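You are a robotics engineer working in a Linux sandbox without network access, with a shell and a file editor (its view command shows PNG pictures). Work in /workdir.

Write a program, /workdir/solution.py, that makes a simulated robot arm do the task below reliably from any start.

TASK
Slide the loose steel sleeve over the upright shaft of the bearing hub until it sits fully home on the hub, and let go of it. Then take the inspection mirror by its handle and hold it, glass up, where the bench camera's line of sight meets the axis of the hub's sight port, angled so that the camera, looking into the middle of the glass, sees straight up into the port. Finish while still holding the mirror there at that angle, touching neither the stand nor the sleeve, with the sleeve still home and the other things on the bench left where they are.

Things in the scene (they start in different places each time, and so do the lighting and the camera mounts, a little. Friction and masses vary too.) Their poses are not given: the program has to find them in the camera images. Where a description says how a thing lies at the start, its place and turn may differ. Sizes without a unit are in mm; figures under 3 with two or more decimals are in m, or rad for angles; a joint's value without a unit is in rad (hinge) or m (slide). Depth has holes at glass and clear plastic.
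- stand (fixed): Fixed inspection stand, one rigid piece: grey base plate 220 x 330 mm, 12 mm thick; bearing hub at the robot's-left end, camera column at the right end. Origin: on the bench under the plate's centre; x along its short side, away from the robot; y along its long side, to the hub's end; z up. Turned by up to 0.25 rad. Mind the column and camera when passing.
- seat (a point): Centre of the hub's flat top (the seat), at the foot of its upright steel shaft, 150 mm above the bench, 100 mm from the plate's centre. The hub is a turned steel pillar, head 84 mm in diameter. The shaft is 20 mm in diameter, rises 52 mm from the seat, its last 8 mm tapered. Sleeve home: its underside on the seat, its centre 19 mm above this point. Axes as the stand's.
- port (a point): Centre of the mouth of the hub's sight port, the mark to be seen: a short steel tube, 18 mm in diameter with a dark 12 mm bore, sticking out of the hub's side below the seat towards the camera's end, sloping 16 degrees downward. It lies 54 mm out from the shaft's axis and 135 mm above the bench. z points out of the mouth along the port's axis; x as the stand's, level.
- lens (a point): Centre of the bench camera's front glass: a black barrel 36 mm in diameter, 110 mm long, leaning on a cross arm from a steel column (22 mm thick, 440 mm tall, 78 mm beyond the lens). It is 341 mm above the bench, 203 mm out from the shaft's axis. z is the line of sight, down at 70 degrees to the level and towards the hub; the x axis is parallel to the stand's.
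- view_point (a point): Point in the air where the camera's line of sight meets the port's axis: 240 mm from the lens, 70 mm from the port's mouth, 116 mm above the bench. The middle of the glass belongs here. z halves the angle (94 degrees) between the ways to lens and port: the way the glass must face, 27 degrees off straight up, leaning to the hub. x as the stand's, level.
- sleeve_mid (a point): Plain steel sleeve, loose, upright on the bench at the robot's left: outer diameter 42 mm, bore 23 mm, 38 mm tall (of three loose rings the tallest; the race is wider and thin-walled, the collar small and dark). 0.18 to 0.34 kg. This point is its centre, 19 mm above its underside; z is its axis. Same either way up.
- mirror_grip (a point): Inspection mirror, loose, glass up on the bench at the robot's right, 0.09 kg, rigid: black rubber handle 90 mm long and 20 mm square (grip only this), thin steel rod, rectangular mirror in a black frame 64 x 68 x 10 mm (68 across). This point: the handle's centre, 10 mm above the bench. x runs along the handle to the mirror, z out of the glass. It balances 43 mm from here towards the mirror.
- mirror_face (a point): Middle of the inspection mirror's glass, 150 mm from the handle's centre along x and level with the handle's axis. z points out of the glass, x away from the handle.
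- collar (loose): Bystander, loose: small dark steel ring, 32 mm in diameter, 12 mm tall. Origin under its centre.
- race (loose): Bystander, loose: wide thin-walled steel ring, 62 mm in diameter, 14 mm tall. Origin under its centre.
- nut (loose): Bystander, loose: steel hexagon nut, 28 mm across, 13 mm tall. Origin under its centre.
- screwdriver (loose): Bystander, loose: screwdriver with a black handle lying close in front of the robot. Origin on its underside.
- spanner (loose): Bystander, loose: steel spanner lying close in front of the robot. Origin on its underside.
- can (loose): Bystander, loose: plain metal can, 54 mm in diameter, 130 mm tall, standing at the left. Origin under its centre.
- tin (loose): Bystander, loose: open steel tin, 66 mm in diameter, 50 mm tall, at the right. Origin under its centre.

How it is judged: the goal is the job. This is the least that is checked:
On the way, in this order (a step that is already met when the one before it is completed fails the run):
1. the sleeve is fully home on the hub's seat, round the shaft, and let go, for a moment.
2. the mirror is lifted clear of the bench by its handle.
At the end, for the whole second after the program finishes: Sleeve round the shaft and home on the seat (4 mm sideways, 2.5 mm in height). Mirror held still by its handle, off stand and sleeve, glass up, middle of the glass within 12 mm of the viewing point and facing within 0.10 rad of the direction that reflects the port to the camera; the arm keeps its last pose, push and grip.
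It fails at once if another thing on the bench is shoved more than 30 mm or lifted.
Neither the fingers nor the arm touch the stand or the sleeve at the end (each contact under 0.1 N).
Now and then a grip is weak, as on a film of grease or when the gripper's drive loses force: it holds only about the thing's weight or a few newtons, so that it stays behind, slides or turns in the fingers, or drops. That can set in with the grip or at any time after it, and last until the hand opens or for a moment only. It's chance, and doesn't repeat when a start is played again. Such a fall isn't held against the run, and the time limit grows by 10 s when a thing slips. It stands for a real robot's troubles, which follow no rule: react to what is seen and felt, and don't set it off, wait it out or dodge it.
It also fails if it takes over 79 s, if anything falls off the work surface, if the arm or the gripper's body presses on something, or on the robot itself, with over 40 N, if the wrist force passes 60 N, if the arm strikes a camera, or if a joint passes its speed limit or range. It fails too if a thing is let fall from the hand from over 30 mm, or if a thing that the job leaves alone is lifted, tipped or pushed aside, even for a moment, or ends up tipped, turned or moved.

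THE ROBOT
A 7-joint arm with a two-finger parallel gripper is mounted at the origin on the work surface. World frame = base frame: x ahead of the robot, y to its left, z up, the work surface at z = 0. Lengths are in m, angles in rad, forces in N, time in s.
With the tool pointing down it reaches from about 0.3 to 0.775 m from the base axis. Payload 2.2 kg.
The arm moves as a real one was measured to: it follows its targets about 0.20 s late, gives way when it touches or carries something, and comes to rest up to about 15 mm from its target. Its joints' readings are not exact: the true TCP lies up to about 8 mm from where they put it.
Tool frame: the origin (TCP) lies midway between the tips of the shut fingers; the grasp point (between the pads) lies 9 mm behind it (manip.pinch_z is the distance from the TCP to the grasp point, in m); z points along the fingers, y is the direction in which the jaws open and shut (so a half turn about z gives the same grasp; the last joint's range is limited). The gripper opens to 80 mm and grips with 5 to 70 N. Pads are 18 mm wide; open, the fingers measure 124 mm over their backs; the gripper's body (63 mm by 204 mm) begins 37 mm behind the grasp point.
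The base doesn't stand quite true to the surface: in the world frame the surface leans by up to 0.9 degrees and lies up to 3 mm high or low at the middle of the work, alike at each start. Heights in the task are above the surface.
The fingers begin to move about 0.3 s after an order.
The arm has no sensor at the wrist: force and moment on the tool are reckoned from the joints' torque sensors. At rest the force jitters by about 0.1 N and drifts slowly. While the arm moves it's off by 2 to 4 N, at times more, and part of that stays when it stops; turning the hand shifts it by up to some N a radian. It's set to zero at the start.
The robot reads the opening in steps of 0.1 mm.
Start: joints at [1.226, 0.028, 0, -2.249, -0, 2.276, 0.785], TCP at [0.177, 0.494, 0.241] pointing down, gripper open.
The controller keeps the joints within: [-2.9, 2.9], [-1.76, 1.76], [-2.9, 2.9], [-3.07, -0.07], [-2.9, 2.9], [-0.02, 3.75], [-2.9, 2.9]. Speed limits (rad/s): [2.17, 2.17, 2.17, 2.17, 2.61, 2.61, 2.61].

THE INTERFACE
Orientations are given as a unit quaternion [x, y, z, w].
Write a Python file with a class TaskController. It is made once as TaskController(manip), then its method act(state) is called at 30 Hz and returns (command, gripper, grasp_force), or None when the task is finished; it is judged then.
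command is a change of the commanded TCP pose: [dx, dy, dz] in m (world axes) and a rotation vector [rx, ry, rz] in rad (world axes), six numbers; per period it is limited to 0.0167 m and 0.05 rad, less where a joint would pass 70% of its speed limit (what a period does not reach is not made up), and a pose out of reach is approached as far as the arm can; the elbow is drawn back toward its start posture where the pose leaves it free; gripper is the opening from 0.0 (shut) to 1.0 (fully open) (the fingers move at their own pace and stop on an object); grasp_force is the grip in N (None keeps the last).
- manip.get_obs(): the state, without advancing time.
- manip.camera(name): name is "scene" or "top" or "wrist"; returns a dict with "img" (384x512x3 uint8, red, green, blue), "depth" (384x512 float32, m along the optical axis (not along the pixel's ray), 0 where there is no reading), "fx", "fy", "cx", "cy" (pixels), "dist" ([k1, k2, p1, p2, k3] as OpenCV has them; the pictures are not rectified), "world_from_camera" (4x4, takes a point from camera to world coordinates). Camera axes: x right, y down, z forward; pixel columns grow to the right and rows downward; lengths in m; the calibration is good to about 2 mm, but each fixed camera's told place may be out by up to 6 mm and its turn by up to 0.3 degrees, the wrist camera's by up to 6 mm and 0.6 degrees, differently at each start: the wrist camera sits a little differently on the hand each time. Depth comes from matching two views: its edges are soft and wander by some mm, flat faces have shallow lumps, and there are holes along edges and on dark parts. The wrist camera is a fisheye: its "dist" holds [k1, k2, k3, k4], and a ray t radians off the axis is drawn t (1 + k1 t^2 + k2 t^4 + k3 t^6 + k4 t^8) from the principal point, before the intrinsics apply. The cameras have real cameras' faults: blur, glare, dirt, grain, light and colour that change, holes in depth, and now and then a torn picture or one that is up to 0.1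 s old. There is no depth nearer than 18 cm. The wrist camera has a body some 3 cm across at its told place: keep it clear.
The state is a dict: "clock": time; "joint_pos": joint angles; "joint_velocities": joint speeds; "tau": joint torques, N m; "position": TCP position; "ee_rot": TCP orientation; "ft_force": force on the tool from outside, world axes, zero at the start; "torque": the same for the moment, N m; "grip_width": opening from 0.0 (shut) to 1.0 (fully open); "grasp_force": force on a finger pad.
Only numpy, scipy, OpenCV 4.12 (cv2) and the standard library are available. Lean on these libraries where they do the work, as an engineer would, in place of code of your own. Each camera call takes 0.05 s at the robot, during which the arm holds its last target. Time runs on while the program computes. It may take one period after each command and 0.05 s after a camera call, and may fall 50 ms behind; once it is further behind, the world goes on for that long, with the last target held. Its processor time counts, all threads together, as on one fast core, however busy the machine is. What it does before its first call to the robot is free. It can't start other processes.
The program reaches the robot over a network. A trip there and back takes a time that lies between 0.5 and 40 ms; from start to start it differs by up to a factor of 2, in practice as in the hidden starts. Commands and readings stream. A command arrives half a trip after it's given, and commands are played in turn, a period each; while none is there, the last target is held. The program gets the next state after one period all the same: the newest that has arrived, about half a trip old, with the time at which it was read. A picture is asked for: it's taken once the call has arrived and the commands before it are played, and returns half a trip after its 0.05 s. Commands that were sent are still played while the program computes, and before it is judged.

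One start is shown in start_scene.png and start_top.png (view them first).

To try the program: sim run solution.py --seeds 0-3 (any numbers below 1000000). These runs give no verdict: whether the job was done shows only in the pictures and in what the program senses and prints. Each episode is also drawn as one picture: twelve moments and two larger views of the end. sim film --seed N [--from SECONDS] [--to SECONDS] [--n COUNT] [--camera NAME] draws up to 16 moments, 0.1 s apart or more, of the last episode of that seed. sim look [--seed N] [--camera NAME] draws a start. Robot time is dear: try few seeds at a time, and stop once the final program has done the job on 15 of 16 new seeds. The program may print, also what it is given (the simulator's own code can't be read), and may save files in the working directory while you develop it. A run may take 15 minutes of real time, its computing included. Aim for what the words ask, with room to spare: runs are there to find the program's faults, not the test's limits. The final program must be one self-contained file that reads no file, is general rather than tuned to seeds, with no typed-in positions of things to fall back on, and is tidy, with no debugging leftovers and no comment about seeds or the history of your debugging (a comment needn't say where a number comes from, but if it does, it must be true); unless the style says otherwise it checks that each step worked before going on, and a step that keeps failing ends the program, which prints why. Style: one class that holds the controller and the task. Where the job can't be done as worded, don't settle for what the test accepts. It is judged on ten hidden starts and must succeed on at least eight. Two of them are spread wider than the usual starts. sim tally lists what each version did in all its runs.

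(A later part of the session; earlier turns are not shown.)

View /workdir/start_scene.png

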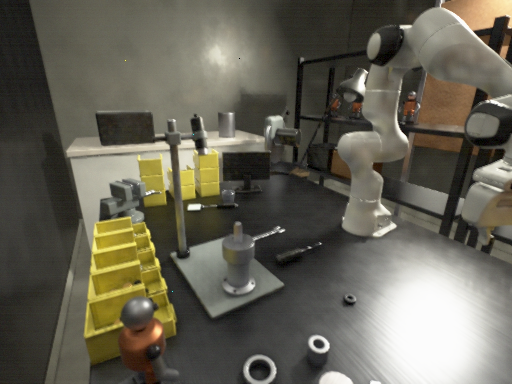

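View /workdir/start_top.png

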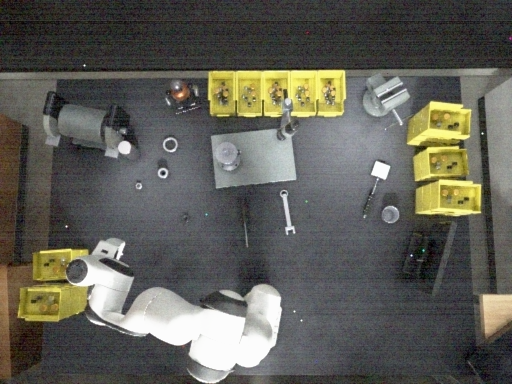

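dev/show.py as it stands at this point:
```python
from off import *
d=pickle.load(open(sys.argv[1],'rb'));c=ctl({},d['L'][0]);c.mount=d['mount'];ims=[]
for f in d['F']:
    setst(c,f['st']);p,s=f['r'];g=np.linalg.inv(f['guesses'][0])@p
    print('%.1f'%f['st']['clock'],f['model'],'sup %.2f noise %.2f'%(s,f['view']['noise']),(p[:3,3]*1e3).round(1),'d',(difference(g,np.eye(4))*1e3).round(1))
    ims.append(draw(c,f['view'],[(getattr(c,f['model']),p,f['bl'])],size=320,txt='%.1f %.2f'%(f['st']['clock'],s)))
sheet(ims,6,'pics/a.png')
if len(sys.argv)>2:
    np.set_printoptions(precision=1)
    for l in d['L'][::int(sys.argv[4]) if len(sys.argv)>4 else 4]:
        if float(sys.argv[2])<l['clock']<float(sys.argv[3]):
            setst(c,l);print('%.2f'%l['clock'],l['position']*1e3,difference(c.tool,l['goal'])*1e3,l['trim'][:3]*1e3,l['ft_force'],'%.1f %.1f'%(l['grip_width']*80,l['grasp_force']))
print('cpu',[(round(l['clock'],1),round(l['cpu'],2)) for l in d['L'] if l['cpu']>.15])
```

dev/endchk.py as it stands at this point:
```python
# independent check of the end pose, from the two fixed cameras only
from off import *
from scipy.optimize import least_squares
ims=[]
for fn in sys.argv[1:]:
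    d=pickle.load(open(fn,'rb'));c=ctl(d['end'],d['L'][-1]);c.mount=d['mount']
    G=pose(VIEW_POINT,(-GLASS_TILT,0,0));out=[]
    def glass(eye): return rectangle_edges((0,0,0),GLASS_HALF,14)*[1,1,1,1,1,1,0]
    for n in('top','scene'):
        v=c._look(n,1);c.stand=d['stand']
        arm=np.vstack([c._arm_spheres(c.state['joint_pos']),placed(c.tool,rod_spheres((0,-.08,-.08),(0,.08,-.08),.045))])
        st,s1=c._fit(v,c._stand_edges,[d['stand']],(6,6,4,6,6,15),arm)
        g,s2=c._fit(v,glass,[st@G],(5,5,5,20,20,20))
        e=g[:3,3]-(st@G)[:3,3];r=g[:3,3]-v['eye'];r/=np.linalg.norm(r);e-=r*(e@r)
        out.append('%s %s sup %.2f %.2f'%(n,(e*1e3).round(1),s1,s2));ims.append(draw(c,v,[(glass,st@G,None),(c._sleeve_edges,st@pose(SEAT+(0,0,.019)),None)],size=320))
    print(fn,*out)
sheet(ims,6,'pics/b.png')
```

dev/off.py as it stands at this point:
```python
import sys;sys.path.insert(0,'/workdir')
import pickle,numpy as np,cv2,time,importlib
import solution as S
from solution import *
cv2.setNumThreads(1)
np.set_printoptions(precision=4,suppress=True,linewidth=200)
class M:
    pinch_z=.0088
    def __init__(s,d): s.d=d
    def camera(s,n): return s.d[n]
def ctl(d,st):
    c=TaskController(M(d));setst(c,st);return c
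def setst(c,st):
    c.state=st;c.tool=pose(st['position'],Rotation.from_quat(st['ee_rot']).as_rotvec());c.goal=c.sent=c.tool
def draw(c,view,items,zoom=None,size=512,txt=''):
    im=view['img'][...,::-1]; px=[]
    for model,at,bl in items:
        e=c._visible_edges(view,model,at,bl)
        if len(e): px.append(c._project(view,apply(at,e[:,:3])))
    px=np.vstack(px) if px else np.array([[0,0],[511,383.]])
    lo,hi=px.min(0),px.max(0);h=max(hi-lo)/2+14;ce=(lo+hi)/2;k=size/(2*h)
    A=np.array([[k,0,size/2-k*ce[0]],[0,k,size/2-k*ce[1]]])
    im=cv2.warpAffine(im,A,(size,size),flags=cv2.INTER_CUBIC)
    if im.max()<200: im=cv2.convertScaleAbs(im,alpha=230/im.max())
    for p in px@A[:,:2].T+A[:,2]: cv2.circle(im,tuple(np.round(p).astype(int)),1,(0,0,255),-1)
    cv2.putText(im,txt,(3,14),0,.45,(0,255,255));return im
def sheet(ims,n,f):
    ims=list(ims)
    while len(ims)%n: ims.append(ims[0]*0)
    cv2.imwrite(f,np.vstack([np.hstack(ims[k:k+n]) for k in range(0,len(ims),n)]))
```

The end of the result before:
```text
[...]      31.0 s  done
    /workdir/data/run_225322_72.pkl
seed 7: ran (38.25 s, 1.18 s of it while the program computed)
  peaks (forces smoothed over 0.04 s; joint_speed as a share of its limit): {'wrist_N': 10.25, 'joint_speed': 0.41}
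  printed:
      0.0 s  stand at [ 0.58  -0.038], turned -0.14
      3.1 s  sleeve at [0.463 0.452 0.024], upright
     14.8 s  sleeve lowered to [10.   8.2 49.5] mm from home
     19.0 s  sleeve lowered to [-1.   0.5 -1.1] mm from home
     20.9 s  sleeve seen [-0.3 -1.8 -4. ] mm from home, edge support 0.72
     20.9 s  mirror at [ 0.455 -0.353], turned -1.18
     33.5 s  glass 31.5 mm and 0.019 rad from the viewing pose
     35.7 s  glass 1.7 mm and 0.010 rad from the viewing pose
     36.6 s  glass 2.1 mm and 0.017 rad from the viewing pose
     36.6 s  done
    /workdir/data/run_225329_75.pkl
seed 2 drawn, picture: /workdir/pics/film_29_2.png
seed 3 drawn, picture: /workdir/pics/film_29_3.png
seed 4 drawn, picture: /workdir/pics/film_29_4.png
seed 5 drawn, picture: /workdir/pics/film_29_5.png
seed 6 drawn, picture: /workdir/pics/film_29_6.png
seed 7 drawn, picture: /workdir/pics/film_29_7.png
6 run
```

```bash
cd /workdir; python3 dev/show.py data/run_225308_62.pkl 6.3 9 3 | head -42;  python3 dev/show.py data/run_225286_67.pkl 10 14 4 | tail -28; python3 dev/show.py data/run_225329_75.pkl 9.5 15 4;python3 dev/endchk.py data/run*
```

View /workdir/pics/a.png

View /workdir/pics/b.png

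```text
0.0 _stand_edges sup 0.82 noise 1.05 [523.5   2.8   0.8] d [-0.8  0.6 -0.1 -1.4 -0.4 -2.7]
3.0 _sleeve_edges sup 0.69 noise 0.54 [383.7 395.1  22.1] d [ 0.2  1.3 -1.1  2.4  1.2  0. ]
4.5 _sleeve_edges sup 0.64 noise 0.48 [381.  395.2  20.6] d [-2.7  0.1 -1.5  0.7 -4.8 -0. ]
13.5 _sleeve_edges sup 0.38 noise 0.69 [ 348.7 -485.4   18.3] d [ 5.1  4.3 -0.2  0.7  1.5  0. ]
13.5 _sleeve_edges sup 0.43 noise 0.69 [ 345.6 -486.5   20.2] d [  2.   -0.3  -3.2  -1.2 548.2   0.3]
19.1 _sleeve_edges sup 0.66 noise 0.52 [384.5 398.6  22. ] d [ 1.   0.9 -1.1  2.4  1.2  0. ]
19.1 _sleeve_edges sup 0.48 noise 0.52 [378.4 397.9  25.1] d [  -5.     0.2   -0.2   -3.9 1246.6    3. ]
20.6 _sleeve_edges sup 0.65 noise 0.47 [381.7 398.5  20.1] d [-2.8 -0.1 -1.8  1.2 -2.4 -0. ]
25.9 _sleeve_edges sup 0.76 noise 0.60 [535.2  96.8 247.9] d [-1.9 -1.6 -0.6 -1.   6.7 -0. ]
25.9 _stand_edges sup 0.92 noise 0.60 [528.  -3.  -0.] d [  5.6  -4.8  -0.9  -8.4 -25.2  15.8]
28.7 _sleeve_edges sup 0.55 noise 0.46 [539.8  96.5 167.2] d [ -1.1  -0.7  -1.5   5.5 -30.8   0. ]
28.7 _sleeve_edges sup 0.55 noise 0.46 [539.6  96.4 166.6] d [  1.7  -0.8  11.9   7.1 211.5  -0.9]
30.6 _stand_edges sup 0.98 noise 0.56 [528.   -3.   -0.2] d [ 0.  -0.  -0.2 -1.6  2.1  0.6]
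30.6 _sleeve_edges sup 0.74 noise 0.56 [543.   95.4 167.7] d [ 1.1 -1.3 -0.6 -0.3  7.8  0. ]
30.6 _mirror_edges sup 0.89 noise 1.10 [ 468.9 -396.     8.3] d [ 2.2  0.2  0.2 -0.1 -0.5  1.7]
37.2 _mirror_edges sup 0.79 noise 0.36 [ 467.4 -400.8    7.3] d [  4.1  -2.9  -1.   -3.4 -22.8  32.4]
40.7 _mirror_edges sup 0.83 noise 0.40 [ 470.4 -403.1   38.9] d [-1.3 -1.5 -0.3  0.4 -5.3  5.7]
45.4 _mirror_edges sup 0.74 noise 0.50 [378.  -10.6 139. ] d [ 0.6  0.3 -0.4 -0.9  4.8 -1. ]
45.4 _stand_edges sup 1.00 noise 0.50 [523.5   6.1   1.3] d [-6.1  8.1  1.7  6.8  6.8  7.2]
48.5 _mirror_edges sup 0.74 noise 0.47 [404.4   5.8 114.6] d [ 0.2  0.1 -0.2 -1.   0.3 -1.1]
48.5 _stand_edges sup 1.00 noise 0.47 [523.5   7.    0.9] d [-0.2  0.9 -0.4  0.7  3.   0. ]
49.5 _mirror_edges sup 0.75 noise 0.46 [404.5   5.4 114.6] d [ 0.   0.  -0.1 -0.6 -0.9 -0.3]
49.5 _stand_edges sup 1.00 noise 0.46 [523.4   6.8   0.9] d [-0.  -0.2  0.1  0.2  0.8 -0.3]
6.36 [381.9 396.6  18.8] [ 0.9  1.4  1.   2.9  1.9 -1.8] [ 4.  7. -0.] [-2.1 -2.3  1.7] 46.7 0.0
6.46 [381.9 396.7  18.8] [ 0.9  1.5  1.1  3.4  2.3 -2.4] [ 4.  7. -0.] [-2.5 -2.3  1.7] 40.4 59.8
6.56 [381.9 396.7  18.8] [ 0.9  1.5 -1.5  3.8  2.7 -2.8] [ 3.3  5.7 -0. ] [-2.4 -2.5  2.2] 40.4 59.8
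6.66 [381.9 396.8  18.8] [  0.9   1.6 -13.7   4.3   3.   -3.3] [ 2.4  4.2 -0. ] [-2.1 -2.   1.2] 40.5 24.3
6.76 [382.  396.8  18.9] [  1.    1.6 -34.    4.5   2.9  -3.4] [ 1.7  3.  -0. ] [-2.2 -2.  -0.3] 40.6 21.5
6.86 [382.6 397.6  21.3] [  1.6   2.4 -58.2   6.7   1.1  -3.4] [ 1.3  2.2 -0. ] [-2.2 -2.  -1.9] 40.6 21.4
6.96 [383.6 399.3  31.3] [  2.6   4.1 -68.7   7.8   2.3  -3.2] [ 0.9  1.6 -0. ] [-2.4 -1.5 -3.2] 40.5 21.4
7.06 [385.2 402.1  52. ] [0. 0. 0. 0. 0. 0.] [0. 0. 0.] [-1.9 -2.4 -1.4] 30.5 0.0
7.16 [387.4 405.6  78.2] [ 2.2  3.4 26.2  6.3 -2.8  2.8] [0. 0. 0.] [-1.3 -1.   2.2] 10.6 0.0
7.26 [388.2 406.6  89.1] [ 3.   4.4 37.1 13.7 -8.3  2.6] [0. 0. 0.] [-2.9 -0.5  3.7] 1.3 0.0
7.36 [385.4 403.   77.4] [ 0.2  0.9 25.4  4.1 -0.1  1.9] [0. 0. 0.] [-2.4  0.1  1.1] 0.4 0.0
7.46 [383.  399.7  61.9] [-2.2 -2.4  9.9 -5.4  7.4  1.3] [0. 0. 0.] [-2.1 -0.8 -0.8] 5.9 0.0
7.56 [381.3 397.7  52. ] [ -3.9  -4.4  -0.1 -10.6  11.5   1.1] [0. 0. 0.] [-2.7 -1.7 -0.4] 15.3 0.0
7.66 [380.8 397.2  48.8] [ -4.4  -4.9  -3.3 -11.8  12.6   1.1] [0. 0. 0.] [-2.3 -1.7 -0.3] 25.1 0.0
7.76 [381.  397.7  49. ] [ -4.2  -4.5  -3.  -10.7  12.1   1.2] [0. 0. 0.] [-2.5 -1.9  0.1] 35.0 0.0
7.86 [381.5 398.3  49.5] [-3.7 -3.9 -2.5 -9.4 11.4  1.2] [0. 0. 0.] [-2.6 -1.7 -0.3] 45.0 0.0
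7.96 [381.7 398.5  49.7] [-3.5 -3.6 -2.3 -8.7 11.2  1.1] [0. 0. 0.] [-2.5 -2.  -0.4] 54.9 0.0
8.06 [381.7 398.6  49.7] [-3.5 -3.6 -7.8 -8.4 11.4  0.9] [0. 0. 0.] [-2.4 -2.  -0.4] 62.5 0.0
8.16 [381.8 398.7  49.8] [ -3.4  -3.4 -19.4  -8.   11.4   0.8] [0. 0. 0.] [-2.6 -2.1 -0.5] 63.8 0.0
10.12 [657.1  97.2 246.6] [ -4.5  -1.5  -8.8 -15.6  -4.7  -3.2] [ 0.  0. -0.] [ 3.1  5.2 -3.5] 40.6 60.0
10.25 [657.2  98.3 246.8] [ -4.5  -0.4  -8.6 -12.5  -4.4  -2. ] [ 0.  0. -0.] [ 2.9  5.3 -3.1] 40.6 60.0
10.55 [657.4  97.7 246.7] [ -7.3  -0.6  -5.   -8.   -2.9 -10.9] [1.2 0.3 1.8] [ 2.4  5.3 -2.7] 40.6 60.0
10.68 [658.1  98.  246.9] [-12.2   0.5   1.9  -7.2  -1.1 -24.5] [2.  0.5 3.1] [ 1.9  5.6 -2.5] 40.6 60.0
10.82 [661.4  98.4 245.3] [-12.    1.2   3.9  -5.1  -1.3 -26.8] [2.8 0.4 4. ] [ 1.4  5.8 -2.2] 40.6 60.0
10.95 [666.   97.8 240.8] [ -7.4   0.6   1.2  -3.2  -0.1 -17.2] [4.7 0.2 4. ] [ 1.8  7.2 -2.1] 40.6 60.0
11.08 [669.9  97.  236.4] [ -3.6  -0.1  -1.3  -1.4   1.6 -11.2] [5.7 0.3 4. ] [ 2.1  6.7 -2. ] 40.6 60.0
11.22 [672.4  97.  233.8] [-1.1 -0.2 -1.   0.8  2.2 -7.2] [5.8 0.4 4. ] [ 1.4  6.6 -1.5] 40.6 60.0
11.35 [673.4  97.5 232.2] [-0.2  0.4  3.4  3.   3.3 -4.8] [5.7 0.3 4. ] [ 1.2  6.8 -1.2] 40.6 60.0
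11.48 [673.   98.1 229.5] [-0.8  0.9  6.6  4.7  7.6 -3.4] [ 5.9 -0.   4. ] [ 1.5  7.4 -1.1] 40.6 60.0
11.62 [672.3  98.2 224.8] [-1.6  1.1  3.7  5.4 14.6 -2.8] [ 6.3 -0.3  4. ] [ 1.9  7.1 -1.7] 40.6 60.0
11.75 [672.5  98.2 220.2] [-1.4  1.   0.9  6.  17.5 -2.7] [ 6.7 -0.6  4. ] [ 3.   7.  -2.1] 40.6 60.0
11.88 [673.7  97.9 217.6] [-0.2  0.8  3.2  5.4 14.2 -1.7] [ 6.7 -0.8  4. ] [ 2.8  6.9 -2. ] 40.6 60.0
12.02 [675.2  97.8 215.8] [ 1.1  0.7  7.5  4.3  9.2 -0. ] [ 6.7 -0.8  4. ] [ 3.   6.9 -1.8] 40.6 60.0
12.15 [676.5  97.8 212.1] [2.2 0.7 9.7 3.8 6.4 1.2] [ 6.7 -0.8  4. ] [ 3.2  7.2 -1.7] 40.6 60.0
12.28 [675.   97.3 206.9] [ 0.6  0.2 10.6  2.3 13.   2. ] [ 6.7 -0.8  4. ] [ 2.   6.8 -1.9] 40.6 60.0
12.42 [674.7  97.4 200.7] [ 0.2  0.3 10.4  2.8 13.7  2.5] [ 6.7 -0.8  4. ] [ 1.6  7.7 -1.1] 40.6 60.0
12.55 [674.6  97.6 193.6] [-0.1  0.5  9.3  2.5 14.8  3.4] [ 6.7 -0.8  4. ] [ 1.5  7.4 -1.8] 40.6 60.0
12.68 [674.4  97.7 187. ] [-0.4  0.7  8.7  2.5 15.7  4. ] [ 6.7 -0.8  4. ] [ 0.8  7.3 -0.9] 40.6 60.0
12.82 [674.3  97.8 181. ] [-0.6  0.8  8.7  2.5 16.2  4.6] [ 6.7 -0.8  4. ] [ 0.5  6.5 -0.8] 40.6 60.0
12.95 [674.2  97.9 175.3] [-0.8  0.8  9.   2.5 16.4  5.1] [ 6.7 -0.8  4. ] [-0.6  6.4 -0.5] 40.6 60.0
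13.08 [674.2  97.8 169.5] [-1.   0.8  9.1  2.5 16.5  5.6] [ 6.7 -0.8  4. ] [-0.8  6.7 -0.6] 40.6 60.0
13.22 [674.4  97.8 163.9] [-0.9  0.8  8.1  2.4 15.5  6.1] [ 6.7 -0.8  4. ] [-4.2  6.9 12.8] 40.6 59.9
13.35 [674.5  97.8 163.9] [-0.8  0.8  8.1  1.6 15.2  7.6] [ 6.7 -0.8  4. ] [-4.7  6.8  7.5] 40.6 60.0
13.48 [674.4  97.8 163.9] [0. 0. 0. 0. 0. 0.] [0. 0. 0.] [-4.8  6.9  8. ] 40.6 60.0
13.79 [674.4  97.9 163.9] [-0.1  0.1  0.   0.3  0.3  0.9] [0. 0. 0.] [-2.4  6.4  6.6] 40.6 60.0
13.93 [674.4  97.9 163.9] [-0.1  0.1  0.   0.9  0.4  0.8] [0. 0. 0.] [-2.4  6.5  6.9] 40.6 59.9
cpu [(0.0, 0.44), (15.5, 0.9)]
0.0 _stand_edges sup 0.91 noise 0.57 [580.1 -37.8   1.4] d [-0.1  0.2 -0.3 -0.3  0.1  9. ]
3.1 _sleeve_edges sup 0.73 noise 0.51 [463.3 451.7  24.2] d [ 3.7 -2.  -1.3  0.1 -1.7  0. ]
4.6 _sleeve_edges sup 0.75 noise 0.52 [461.4 451.5  22.3] d [-1.9 -0.2 -1.8  0.9 -4.9 -0. ]
9.9 _sleeve_edges sup 0.69 noise 0.55 [582.7  58.6 251.3] d [ -2.    0.9  -1.   -3.3 -14.6   0. ]
9.9 _stand_edges sup 0.89 noise 0.55 [592.1 -38.1   3.4] d [ 12.    1.4   1.9  -6.5 -12.9  28.9]
14.8 _sleeve_edges sup 0.70 noise 0.58 [609.6  69.4 221.8] d [-0.5 -0.1 -0.3 -1.9  3.7  0. ]
15.9 _sleeve_edges sup 0.71 noise 0.57 [600.8  65.5 250.5] d [-0.5  0.  -0.5 -4.2 -4.4 -0. ]
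15.9 _stand_edges sup 0.96 noise 0.57 [592.1 -39.1   1.7] d [ 0.  -1.  -1.6 -0.9 -3.   1.3]
19.0 _sleeve_edges sup 0.62 noise 0.45 [598.2  61.9 169.3] d [  0.5  -0.1   0.1   0.9 -14.5  -0. ]
20.9 _stand_edges sup 1.00 noise 0.61 [591.9 -38.6   1.9] d [-0.2  0.4  0.2 -1.2 -0.4  0.4]
20.9 _sleeve_edges sup 0.72 noise 0.61 [598.6  60.2 166.4] d [-0.2 -1.8 -4.   9.2  6.4  0. ]
20.9 _mirror_edges sup 0.85 noise 0.64 [ 455.5 -352.7    9.3] d [  1.7   7.4  -0.1  -0.3   0.1 -20.5]
27.3 _mirror_edges sup 0.72 noise 0.52 [ 449.9 -360.9    9.6] d [  5.5  -8.2   0.4   2.5 -22.3 124.2]
30.6 _mirror_edges sup 0.91 noise 0.40 [ 454.3 -361.2   40.6] d [ -0.6   1.1  -1.1  -6.2   2.6 -12.8]
33.5 _mirror_edges sup 0.74 noise 0.46 [451.2 -56.4 136.1] d [ 0.4  0.1 -0.2 -1.1  8.1 -0. ]
33.5 _stand_edges sup 1.00 noise 0.46 [586.  -28.5   1.8] d [-7.   9.4  0.1  5.2  8.9  1.6]
35.7 _mirror_edges sup 0.76 noise 0.45 [465.2 -37.8 116.1] d [-0.   0.  -0.  -1.2 -0.6 -0. ]
35.7 _stand_edges sup 1.00 noise 0.45 [586.6 -28.2   1.4] d [ 0.5  0.4 -0.4 -1.2  4.7  1.2]
36.6 _mirror_edges sup 0.76 noise 0.45 [465.9 -38.2 116.2] d [-0.   0.  -0.  -1.  -0.4 -0.1]
36.6 _stand_edges sup 1.00 noise 0.45 [586.6 -28.    1.4] d [ 0.   0.2 -0.  -0.4  1.9  0.4]
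9.55 [582.4  70.4 249. ] [-11.3  10.3  -6.5 -21.5  13.    8.8] [ 0.  0. -0.] [-1.8 -2.  -1.6] 40.8 60.0
9.68 [585.2  58.3 250.1] [ -8.6  -1.8  -5.4 -19.8  10.5  -5.7] [ 0.  0. -0.] [-1.5 -3.2 -0.5] 40.8 60.0
9.82 [586.4  55.1 250.3] [ -7.4  -5.   -5.1 -19.5   9.5 -10.2] [ 0.  0. -0.] [-2.  -3.3 -0.9] 40.8 60.0
10.12 [586.4  59.  249.7] [-10.6  -1.5  -2.8 -15.1   9.6 -15.4] [1.3 0.7 1.1] [-1.3 -3.2 -0.6] 40.8 60.0
10.26 [587.1  59.3 249.7] [-14.9  -1.8   2.  -12.4   7.7 -31. ] [2.6 0.8 2.3] [-2.  -3.2 -0.9] 40.8 60.0
10.39 [590.8  59.9 248.4] [-11.3  -1.2   2.5 -11.2   6.9 -17.7] [4.9 1.  2.3] [-2.1 -3.5 -0.9] 40.8 60.0
10.53 [594.9  60.2 245.5] [ -7.2  -0.9   1.3  -9.6   7.2 -10.4] [7.2 1.3 2.3] [-1.6 -2.4 -1. ] 40.8 60.0
10.66 [598.3  60.3 242.5] [-3.9 -0.8  0.2 -7.7  6.8 -5.7] [8.  1.5 2.3] [-1.1 -2.5 -1. ] 40.8 60.0
10.79 [600.6  60.5 240.2] [-1.6 -0.6 -0.3 -5.7  5.5 -2.8] [8.3 1.7 2.3] [-1.3 -3.1 -0.9] 40.8 60.0
10.93 [601.7  60.7 238.4] [-0.5 -0.4  2.8 -3.9  4.1 -1.4] [8.4 1.8 2.3] [-0.8 -2.7 -0.5] 40.8 60.0
11.06 [602.6  61.  236.4] [ 0.3 -0.1  6.9 -2.2  2.4 -0.6] [8.3 1.8 2.3] [-0.8 -2.3 -0.9] 40.8 60.0
11.19 [603.9  61.2 232.5] [ 1.4  0.2  7.9 -1.2  1.1 -0.1] [7.8 1.8 2.3] [-0.1 -2.6 -0.6] 40.8 60.0
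11.32 [605.1  61.4 226.9] [ 2.6  0.4  4.1 -0.8  1.1  0.1] [7.  1.6 2.3] [ 0.4 -3.6 -1.1] 40.8 60.0
11.46 [605.9  61.5 222.3] [ 3.3  0.5  3.3 -0.2  2.3  0. ] [6.5 1.6 2.3] [ 1.4 -4.7 -1.8] 40.8 60.0
11.59 [606.4  61.6 219.9] [ 3.7  0.6  7.   1.1  1.9 -0.1] [6.5 1.6 2.3] [ 0.8 -5.8  1.6] 40.8 60.0
11.72 [606.7  61.5 219.7] [ 3.9  0.6 12.7  2.8  0.7 -0.5] [6.5 1.6 2.3] [-0.2 -5.9  4. ] 40.8 60.0
11.86 [606.9  61.5 219.3] [ 4.   0.6 12.   4.6 -0.6 -0.9] [6.5 1.6 2.3] [-1.7 -5.8  7.9] 40.8 60.0
11.99 [607.   61.5 219.2] [ 3.8 -0.1 11.8  6.2 -1.5 -1.3] [6.5 1.6 2.3] [-2.6 -6.   8.9] 40.8 60.0
12.12 [607.   61.5 219.2] [ 4.9 -0.6 11.8  7.6 -1.4 -1.5] [6.5 1.6 2.3] [-2.5 -6.6  9.2] 40.8 60.0
12.26 [607.   61.5 219.2] [ 6.1  0.7 11.9  8.9 -1.3 -1.8] [6.5 1.6 2.3] [-2.3 -6.9  9. ] 40.8 60.0
12.39 [607.   61.4 219.2] [ 5.3  2.9 11.9 10.1 -1.1 -2.1] [6.5 1.6 2.3] [-2.2 -6.3  8.8] 40.8 60.0
12.53 [607.   61.3 219.2] [ 2.2  3.1 11.9 11.5 -0.9 -2.6] [6.5 1.6 2.3] [-2.1 -5.4  8.8] 40.8 60.0
12.66 [607.   61.2 219.2] [ 0.2 -0.2 11.8 12.9 -0.8 -2.9] [6.5 1.6 2.3] [-2.  -5.   9.3] 40.8 60.0
12.79 [607.   61.3 219.1] [ 2.4 -3.9 11.8 14.  -0.7 -3. ] [6.5 1.6 2.3] [-2.  -6.5  9.6] 40.8 60.0
12.93 [607.   61.6 219.2] [ 7.5 -3.5 11.9 14.9 -0.8 -2.7] [6.5 1.6 2.3] [-1.6 -7.7  9.4] 40.8 60.0
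13.06 [607.3  62.3 219.6] [10.4  2.4 12.2 15.8 -2.7 -1.7] [6.5 1.6 2.3] [-1.1 -7.6  8.9] 40.8 60.0
13.19 [607.6  62.5 219.9] [ 6.9  7.9 12.5 17.2 -6.6 -1.6] [6.5 1.6 2.3] [-0.1 -5.   8.6] 40.8 60.0
13.32 [607.8  62.2 219.9] [ 0.   6.7 12.6 18.6 -8.6 -2.5] [6.5 1.6 2.3] [ 0.  -3.5  7.7] 40.8 60.0
13.46 [608.4  60.9 220. ] [ -2.2  -1.9  12.7  19.7 -10.6  -4.3] [6.5 1.6 2.3] [ 0.5 -3.4  6.4] 40.8 60.0
13.59 [609.   61.3 220.1] [  3.8  -8.   12.7  20.7 -11.4  -4. ] [6.5 1.6 2.3] [ 0.  -6.4  6.5] 40.8 60.0
13.72 [609.5  63.9 220.3] [ 13.3  -3.5  12.9  22.  -13.    0. ] [6.5 1.6 2.3] [ 0.2 -7.1  7.1] 40.8 60.0
13.86 [609.6  66.8 220.4] [ 16.3   8.7  13.1  23.6 -14.8   4.4] [6.5 1.6 2.3] [ 0.9 -6.9  9. ] 40.8 60.0
13.99 [609.4  66.5 220.5] [  8.8  16.   13.2  24.1 -19.3   3.9] [6.5 1.6 2.3] [ 2.  -2.7  7.9] 40.8 60.0
14.12 [609.4  63.2 220.5] [ -2.    9.8  13.1  24.1 -19.9  -0.9] [6.5 1.6 2.3] [ 0.8 -2.3  5.2] 40.8 60.0
14.26 [610.2  58.1 220.1] [ -3.9  -6.9  12.8  24.1 -19.8  -5.5] [6.5 1.6 2.3] [-2.3 -4.2  6.1] 40.8 60.0
14.39 [613.   59.2 220.2] [  2.3 -11.3  12.9  25.2 -22.4  -4.3] [6.5 1.6 2.3] [-2.4 -7.7  6.9] 40.8 60.0
14.53 [614.1  64.8 220.6] [  3.4  -5.7  13.3  28.  -24.2   4.1] [6.5 1.6 2.3] [-1.3 -7.1  6.6] 40.8 60.0
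14.66 [614.   67.9 220.8] [  3.3  -2.6  13.4  29.5 -24.4   8.8] [6.5 1.6 2.3] [-1.6 -7.5  5.5] 40.8 60.0
14.96 [614.   68.1 220.8] [  3.8  -1.8  10.6  29.7 -24.4   9.2] [5.3 1.3 1.9] [-1.2 -7.8  5.4] 40.8 60.0
cpu [(0.0, 0.42), (20.9, 0.9)]
data/run_225117_50.pkl top [-0.8 -1.4 -0.2] sup 0.72 1.00 scene [-0.8 -2.2  3.8] sup 0.69 0.98
data/run_225119_49.pkl top [-1.7  1.8 -0.3] sup 0.94 1.00 scene [-3.2 -0.9  3.9] sup 0.80 0.70
data/run_225279_66.pkl top [ 1.  -1.   0.2] sup 0.90 1.00 scene [-0.4 -1.9  3.6] sup 0.78 0.73
data/run_225280_64.pkl top [-1.1  0.6 -0.2] sup 0.84 1.00 scene [-3.1 -1.4  4.6] sup 0.80 0.93
data/run_225286_67.pkl top [0.7 1.7 0.2] sup 0.89 1.00 scene [-2.1 -0.8  2.8] sup 0.78 0.66
data/run_225308_62.pkl top [3.3 0.  0.6] sup 0.79 1.00 scene [ 0.  -1.8  3.2] sup 0.84 0.70
data/run_225322_72.pkl top [0.5 0.1 0.1] sup 0.86 0.96 scene [-0.6 -1.   2.3] sup 0.84 0.75
data/run_225329_75.pkl top [ 3.  -4.9  0.8] sup 0.85 0.91 scene [-2.4 -1.3  4.2] sup 0.80 0.50
```

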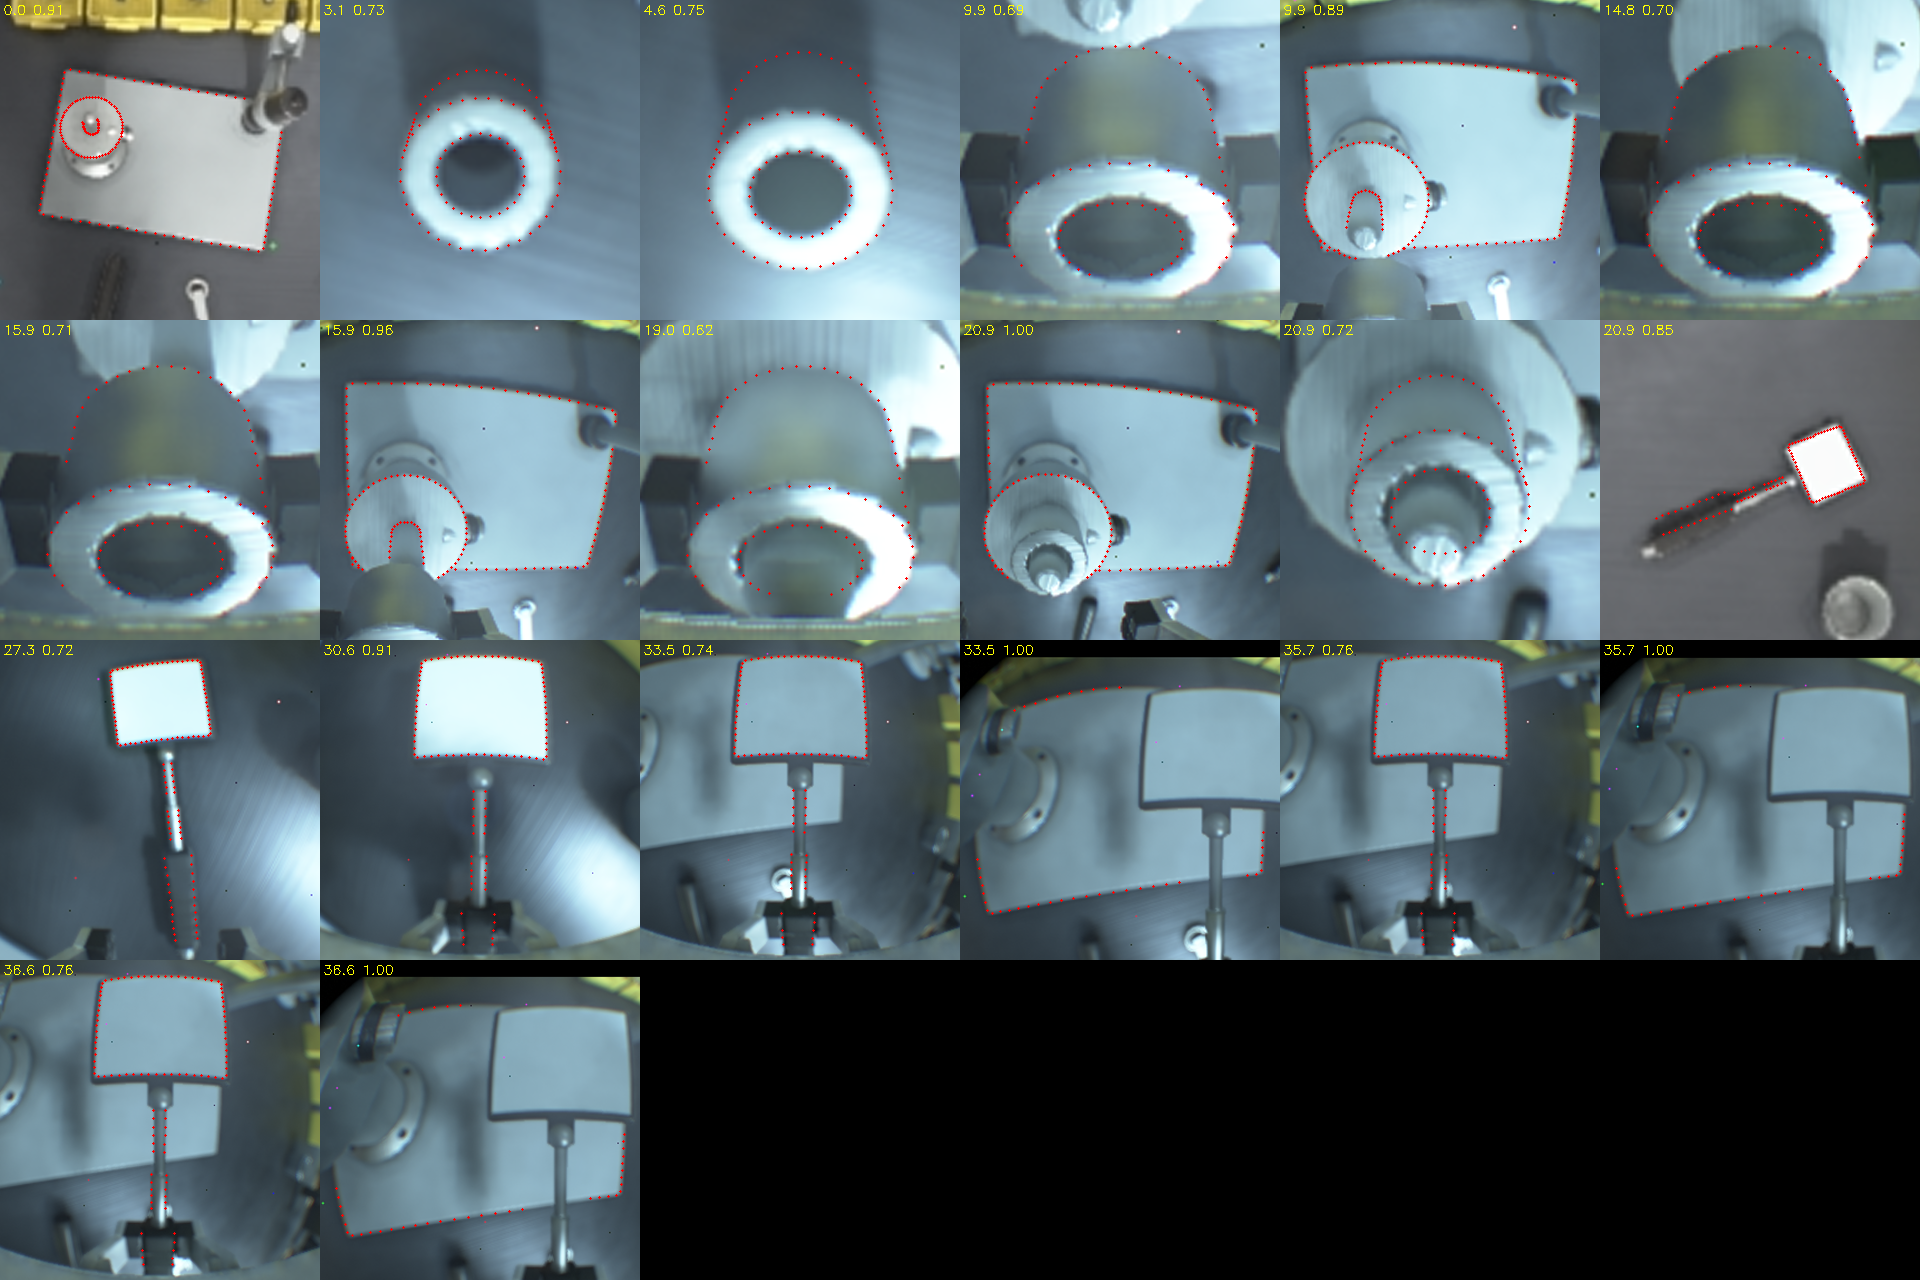

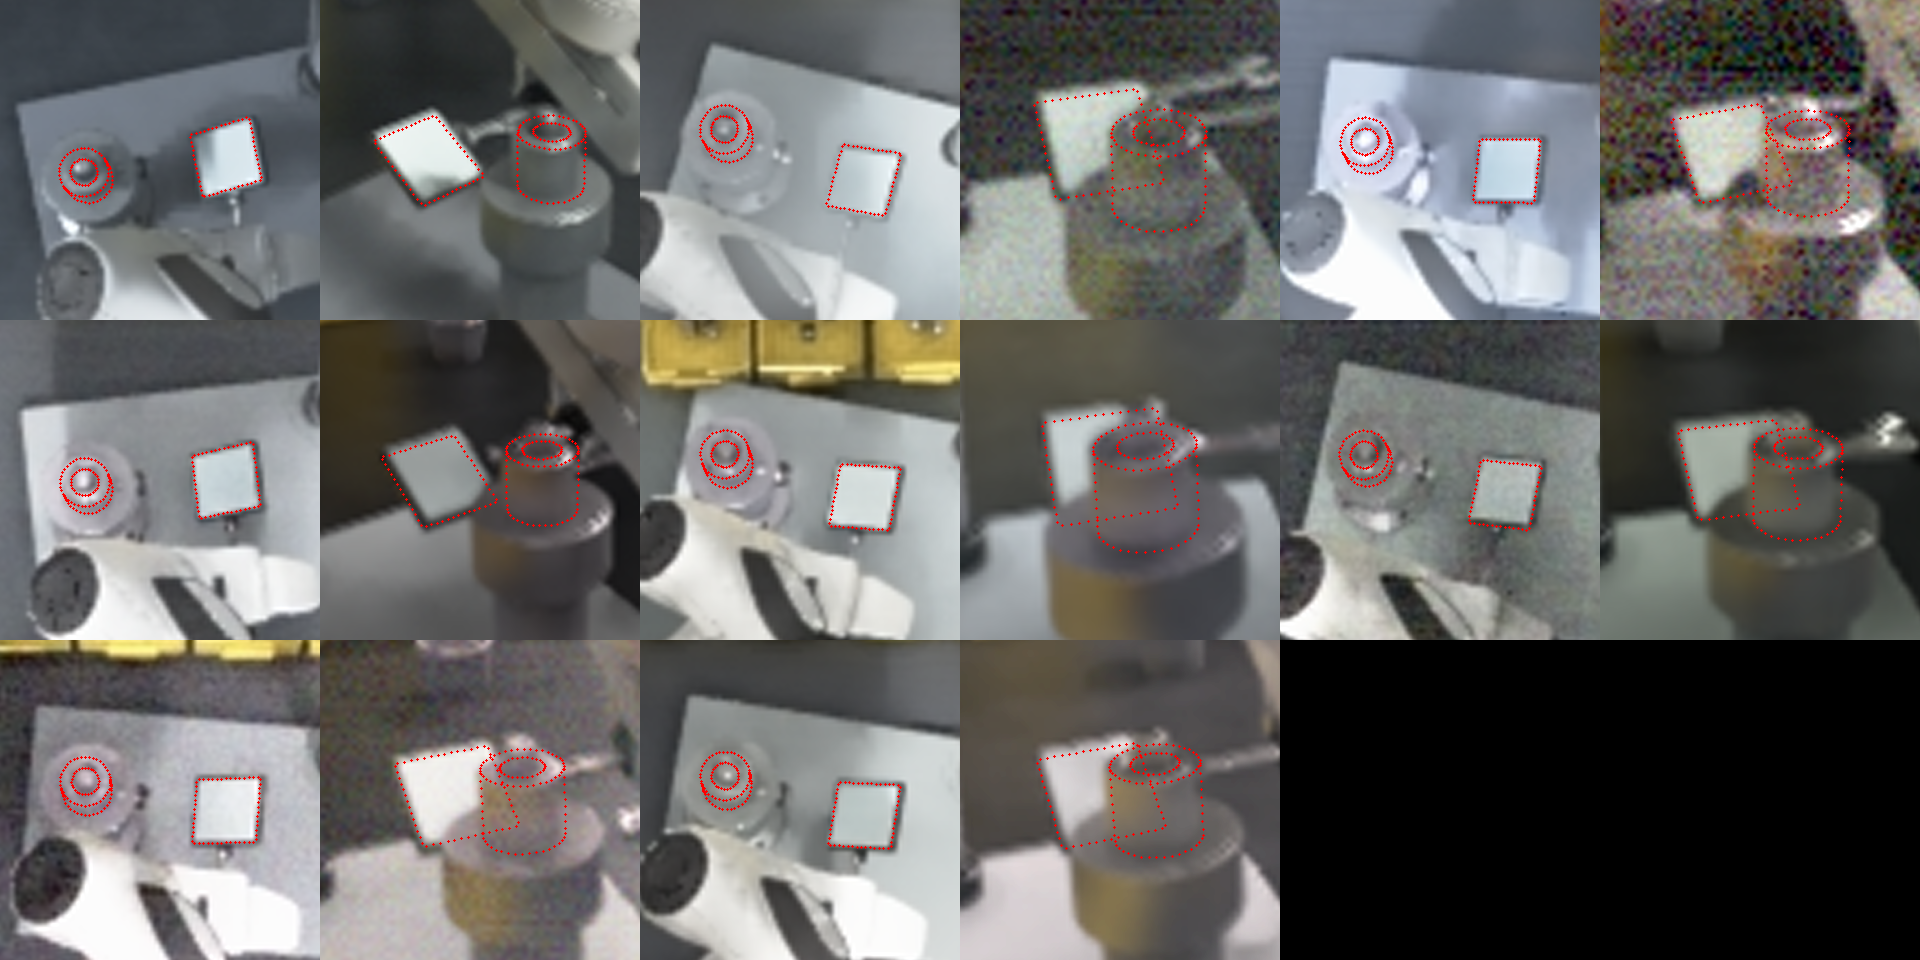

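```bash
cd /workdir; cat > dev/t3.py <<'E'
from off import *
import glob
D=[pickle.load(open(f,'rb')) for f in sorted(glob.glob('data/run*'))]
def mk(rr,rz,br,bz,fz):
    def m(eye):
        fl=flank_edges(eye,np.array([0,0,-fz]),.021,2*fz,9)
        return np.vstack([fl,circle_edges((0,0,rz),rr,40),circle_edges((0,0,bz),br,28)])
    return m
for par in [(21,19,11.5,19,19),(20.5,18.5,12,18.5,18.3),(20.3,19,12.2,19,18),(20.5,19,12,19,18),(20,19,12.3,19,18),(20.5,18.5,11.5,18.5,18)]:
    m=mk(*np.array(par)/1e3);sc=[];home=[];low=[]
    for d in D:
        c=ctl({},d['L'][0]);c.mount=d['mount'];st=None
        for f in d['F']:
            setst(c,f['st'])
            if f['model']=='_stand_edges': st=f['r'][0]
            if f['model']=='_sleeve_edges' and len(f['guesses'])==1 and f['r'][1]>.5:
                p,s=c._fit(f['view'],m,[f['r'][0]],(3,3,4,10,10,0));sc.append(c._refine(f['view'],m,p,np.zeros(6),np.ones(6)*1e-4,None)[::2])
                e=(apply(np.linalg.inv(st),p[:3,3])-SEAT-(0,0,.019))*1e3
                if np.abs(e).max()<12: (home if f['st']['grip_width']>.7 else low).append(e)
    print(par,np.mean(sc,0),'home',np.mean(home,0).round(1),np.std(home,0).round(1),'low',np.mean(low,0).round(1),np.std(low,0).round(1))
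for d in D:
    c=ctl({},d['L'][0]);c.mount=d['mount'];o=[]
    for f in d['F'][1:]:
        if f['model']=='_stand_edges':
            setst(c,f['st']);c.stand=f['r'][0];P=apply(np.linalg.inv(c.stand),c._points(f['view']))
            P=P[(abs(P[:,0])<.095)&(abs(P[:,1])<.15)&(abs(P[:,2]-.012)<.008)];o.append('%.1f(%d)'%(np.median(P[:,2])*1e3-12,len(P)))
            if len(o)==1: o.append('empty %.2f'%c._fit(f['view'],c._sleeve_edges,[c.stand@pose(SEAT+(0,0,.019))],(1.5,1.5,3,10,10,0),f['bl'])[1])
    print(o)
E
OMP_NUM_THREADS=1 python3 dev/t3.py
```

```text
(21, 19, 11.5, 19, 19) [0.5862 0.7358] home [-0.8 -0.3 -3.7] [1.1 1.3 1.5] low [-2.  -0.2 -1.1] [1.  0.9 1.4]
(20.5, 18.5, 12, 18.5, 18.3) [0.6158 0.7717] home [ 0.2 -0.4 -1.2] [0.8 1.1 1.5] low [-1.2 -0.1 -0.4] [1.  0.8 0.9]
(20.3, 19, 12.2, 19, 18) [0.6174 0.7751] home [ 0.4 -0.4 -1.2] [0.6 0.9 1.3] low [-1.1 -0.1 -0.6] [1.1 0.8 0.9]
(20.5, 19, 12, 19, 18) [0.6135 0.7692] home [ 0.2 -0.4 -1.7] [0.8 1.  1.5] low [-1.3 -0.1 -1. ] [1.  0.8 1. ]
(20, 19, 12.3, 19, 18) [0.6    0.7526] home [ 0.5 -0.3 -0.6] [0.5 0.8 1. ] low [-0.7 -0.1 -0.2] [1.2 0.8 0.8]
(20.5, 18.5, 11.5, 18.5, 18) [0.5931 0.7455] home [ 0.2 -0.3 -1.3] [0.9 1.1 1.5] low [-1.1 -0.1 -0.3] [1.1 0.8 1. ]
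['1.1(1588)', 'empty 0.39', '0.6(1680)', '2.4(236)', '1.6(552)', '1.8(548)']
['0.6(1688)', 'empty 0.24', '0.8(1652)', '0.4(386)', '-0.5(508)', '-0.7(508)']
['2.2(1647)', 'empty 0.35', '2.0(1622)', '1.0(283)', '0.0(453)', '-0.0(438)']
['1.0(1633)', 'empty 0.27', '1.1(1691)', '-1.0(235)', '-1.8(434)', '-1.9(416)']
['2.2(1635)', 'empty 0.26', '1.9(1594)', '-0.4(293)', '-1.3(504)', '-1.4(494)']
['3.7(1618)', 'empty 0.38', '3.6(1680)', '1.6(245)', '1.1(675)', '1.0(671)']
['2.1(1635)', 'empty 0.33', '1.8(1589)', '1.2(238)', '0.4(472)', '0.1(467)']
['1.4(1678)', 'empty 0.34', '3.0(1394)', '2.8(1538)', '0.6(286)', '-0.1(493)', '-0.2(489)']
```

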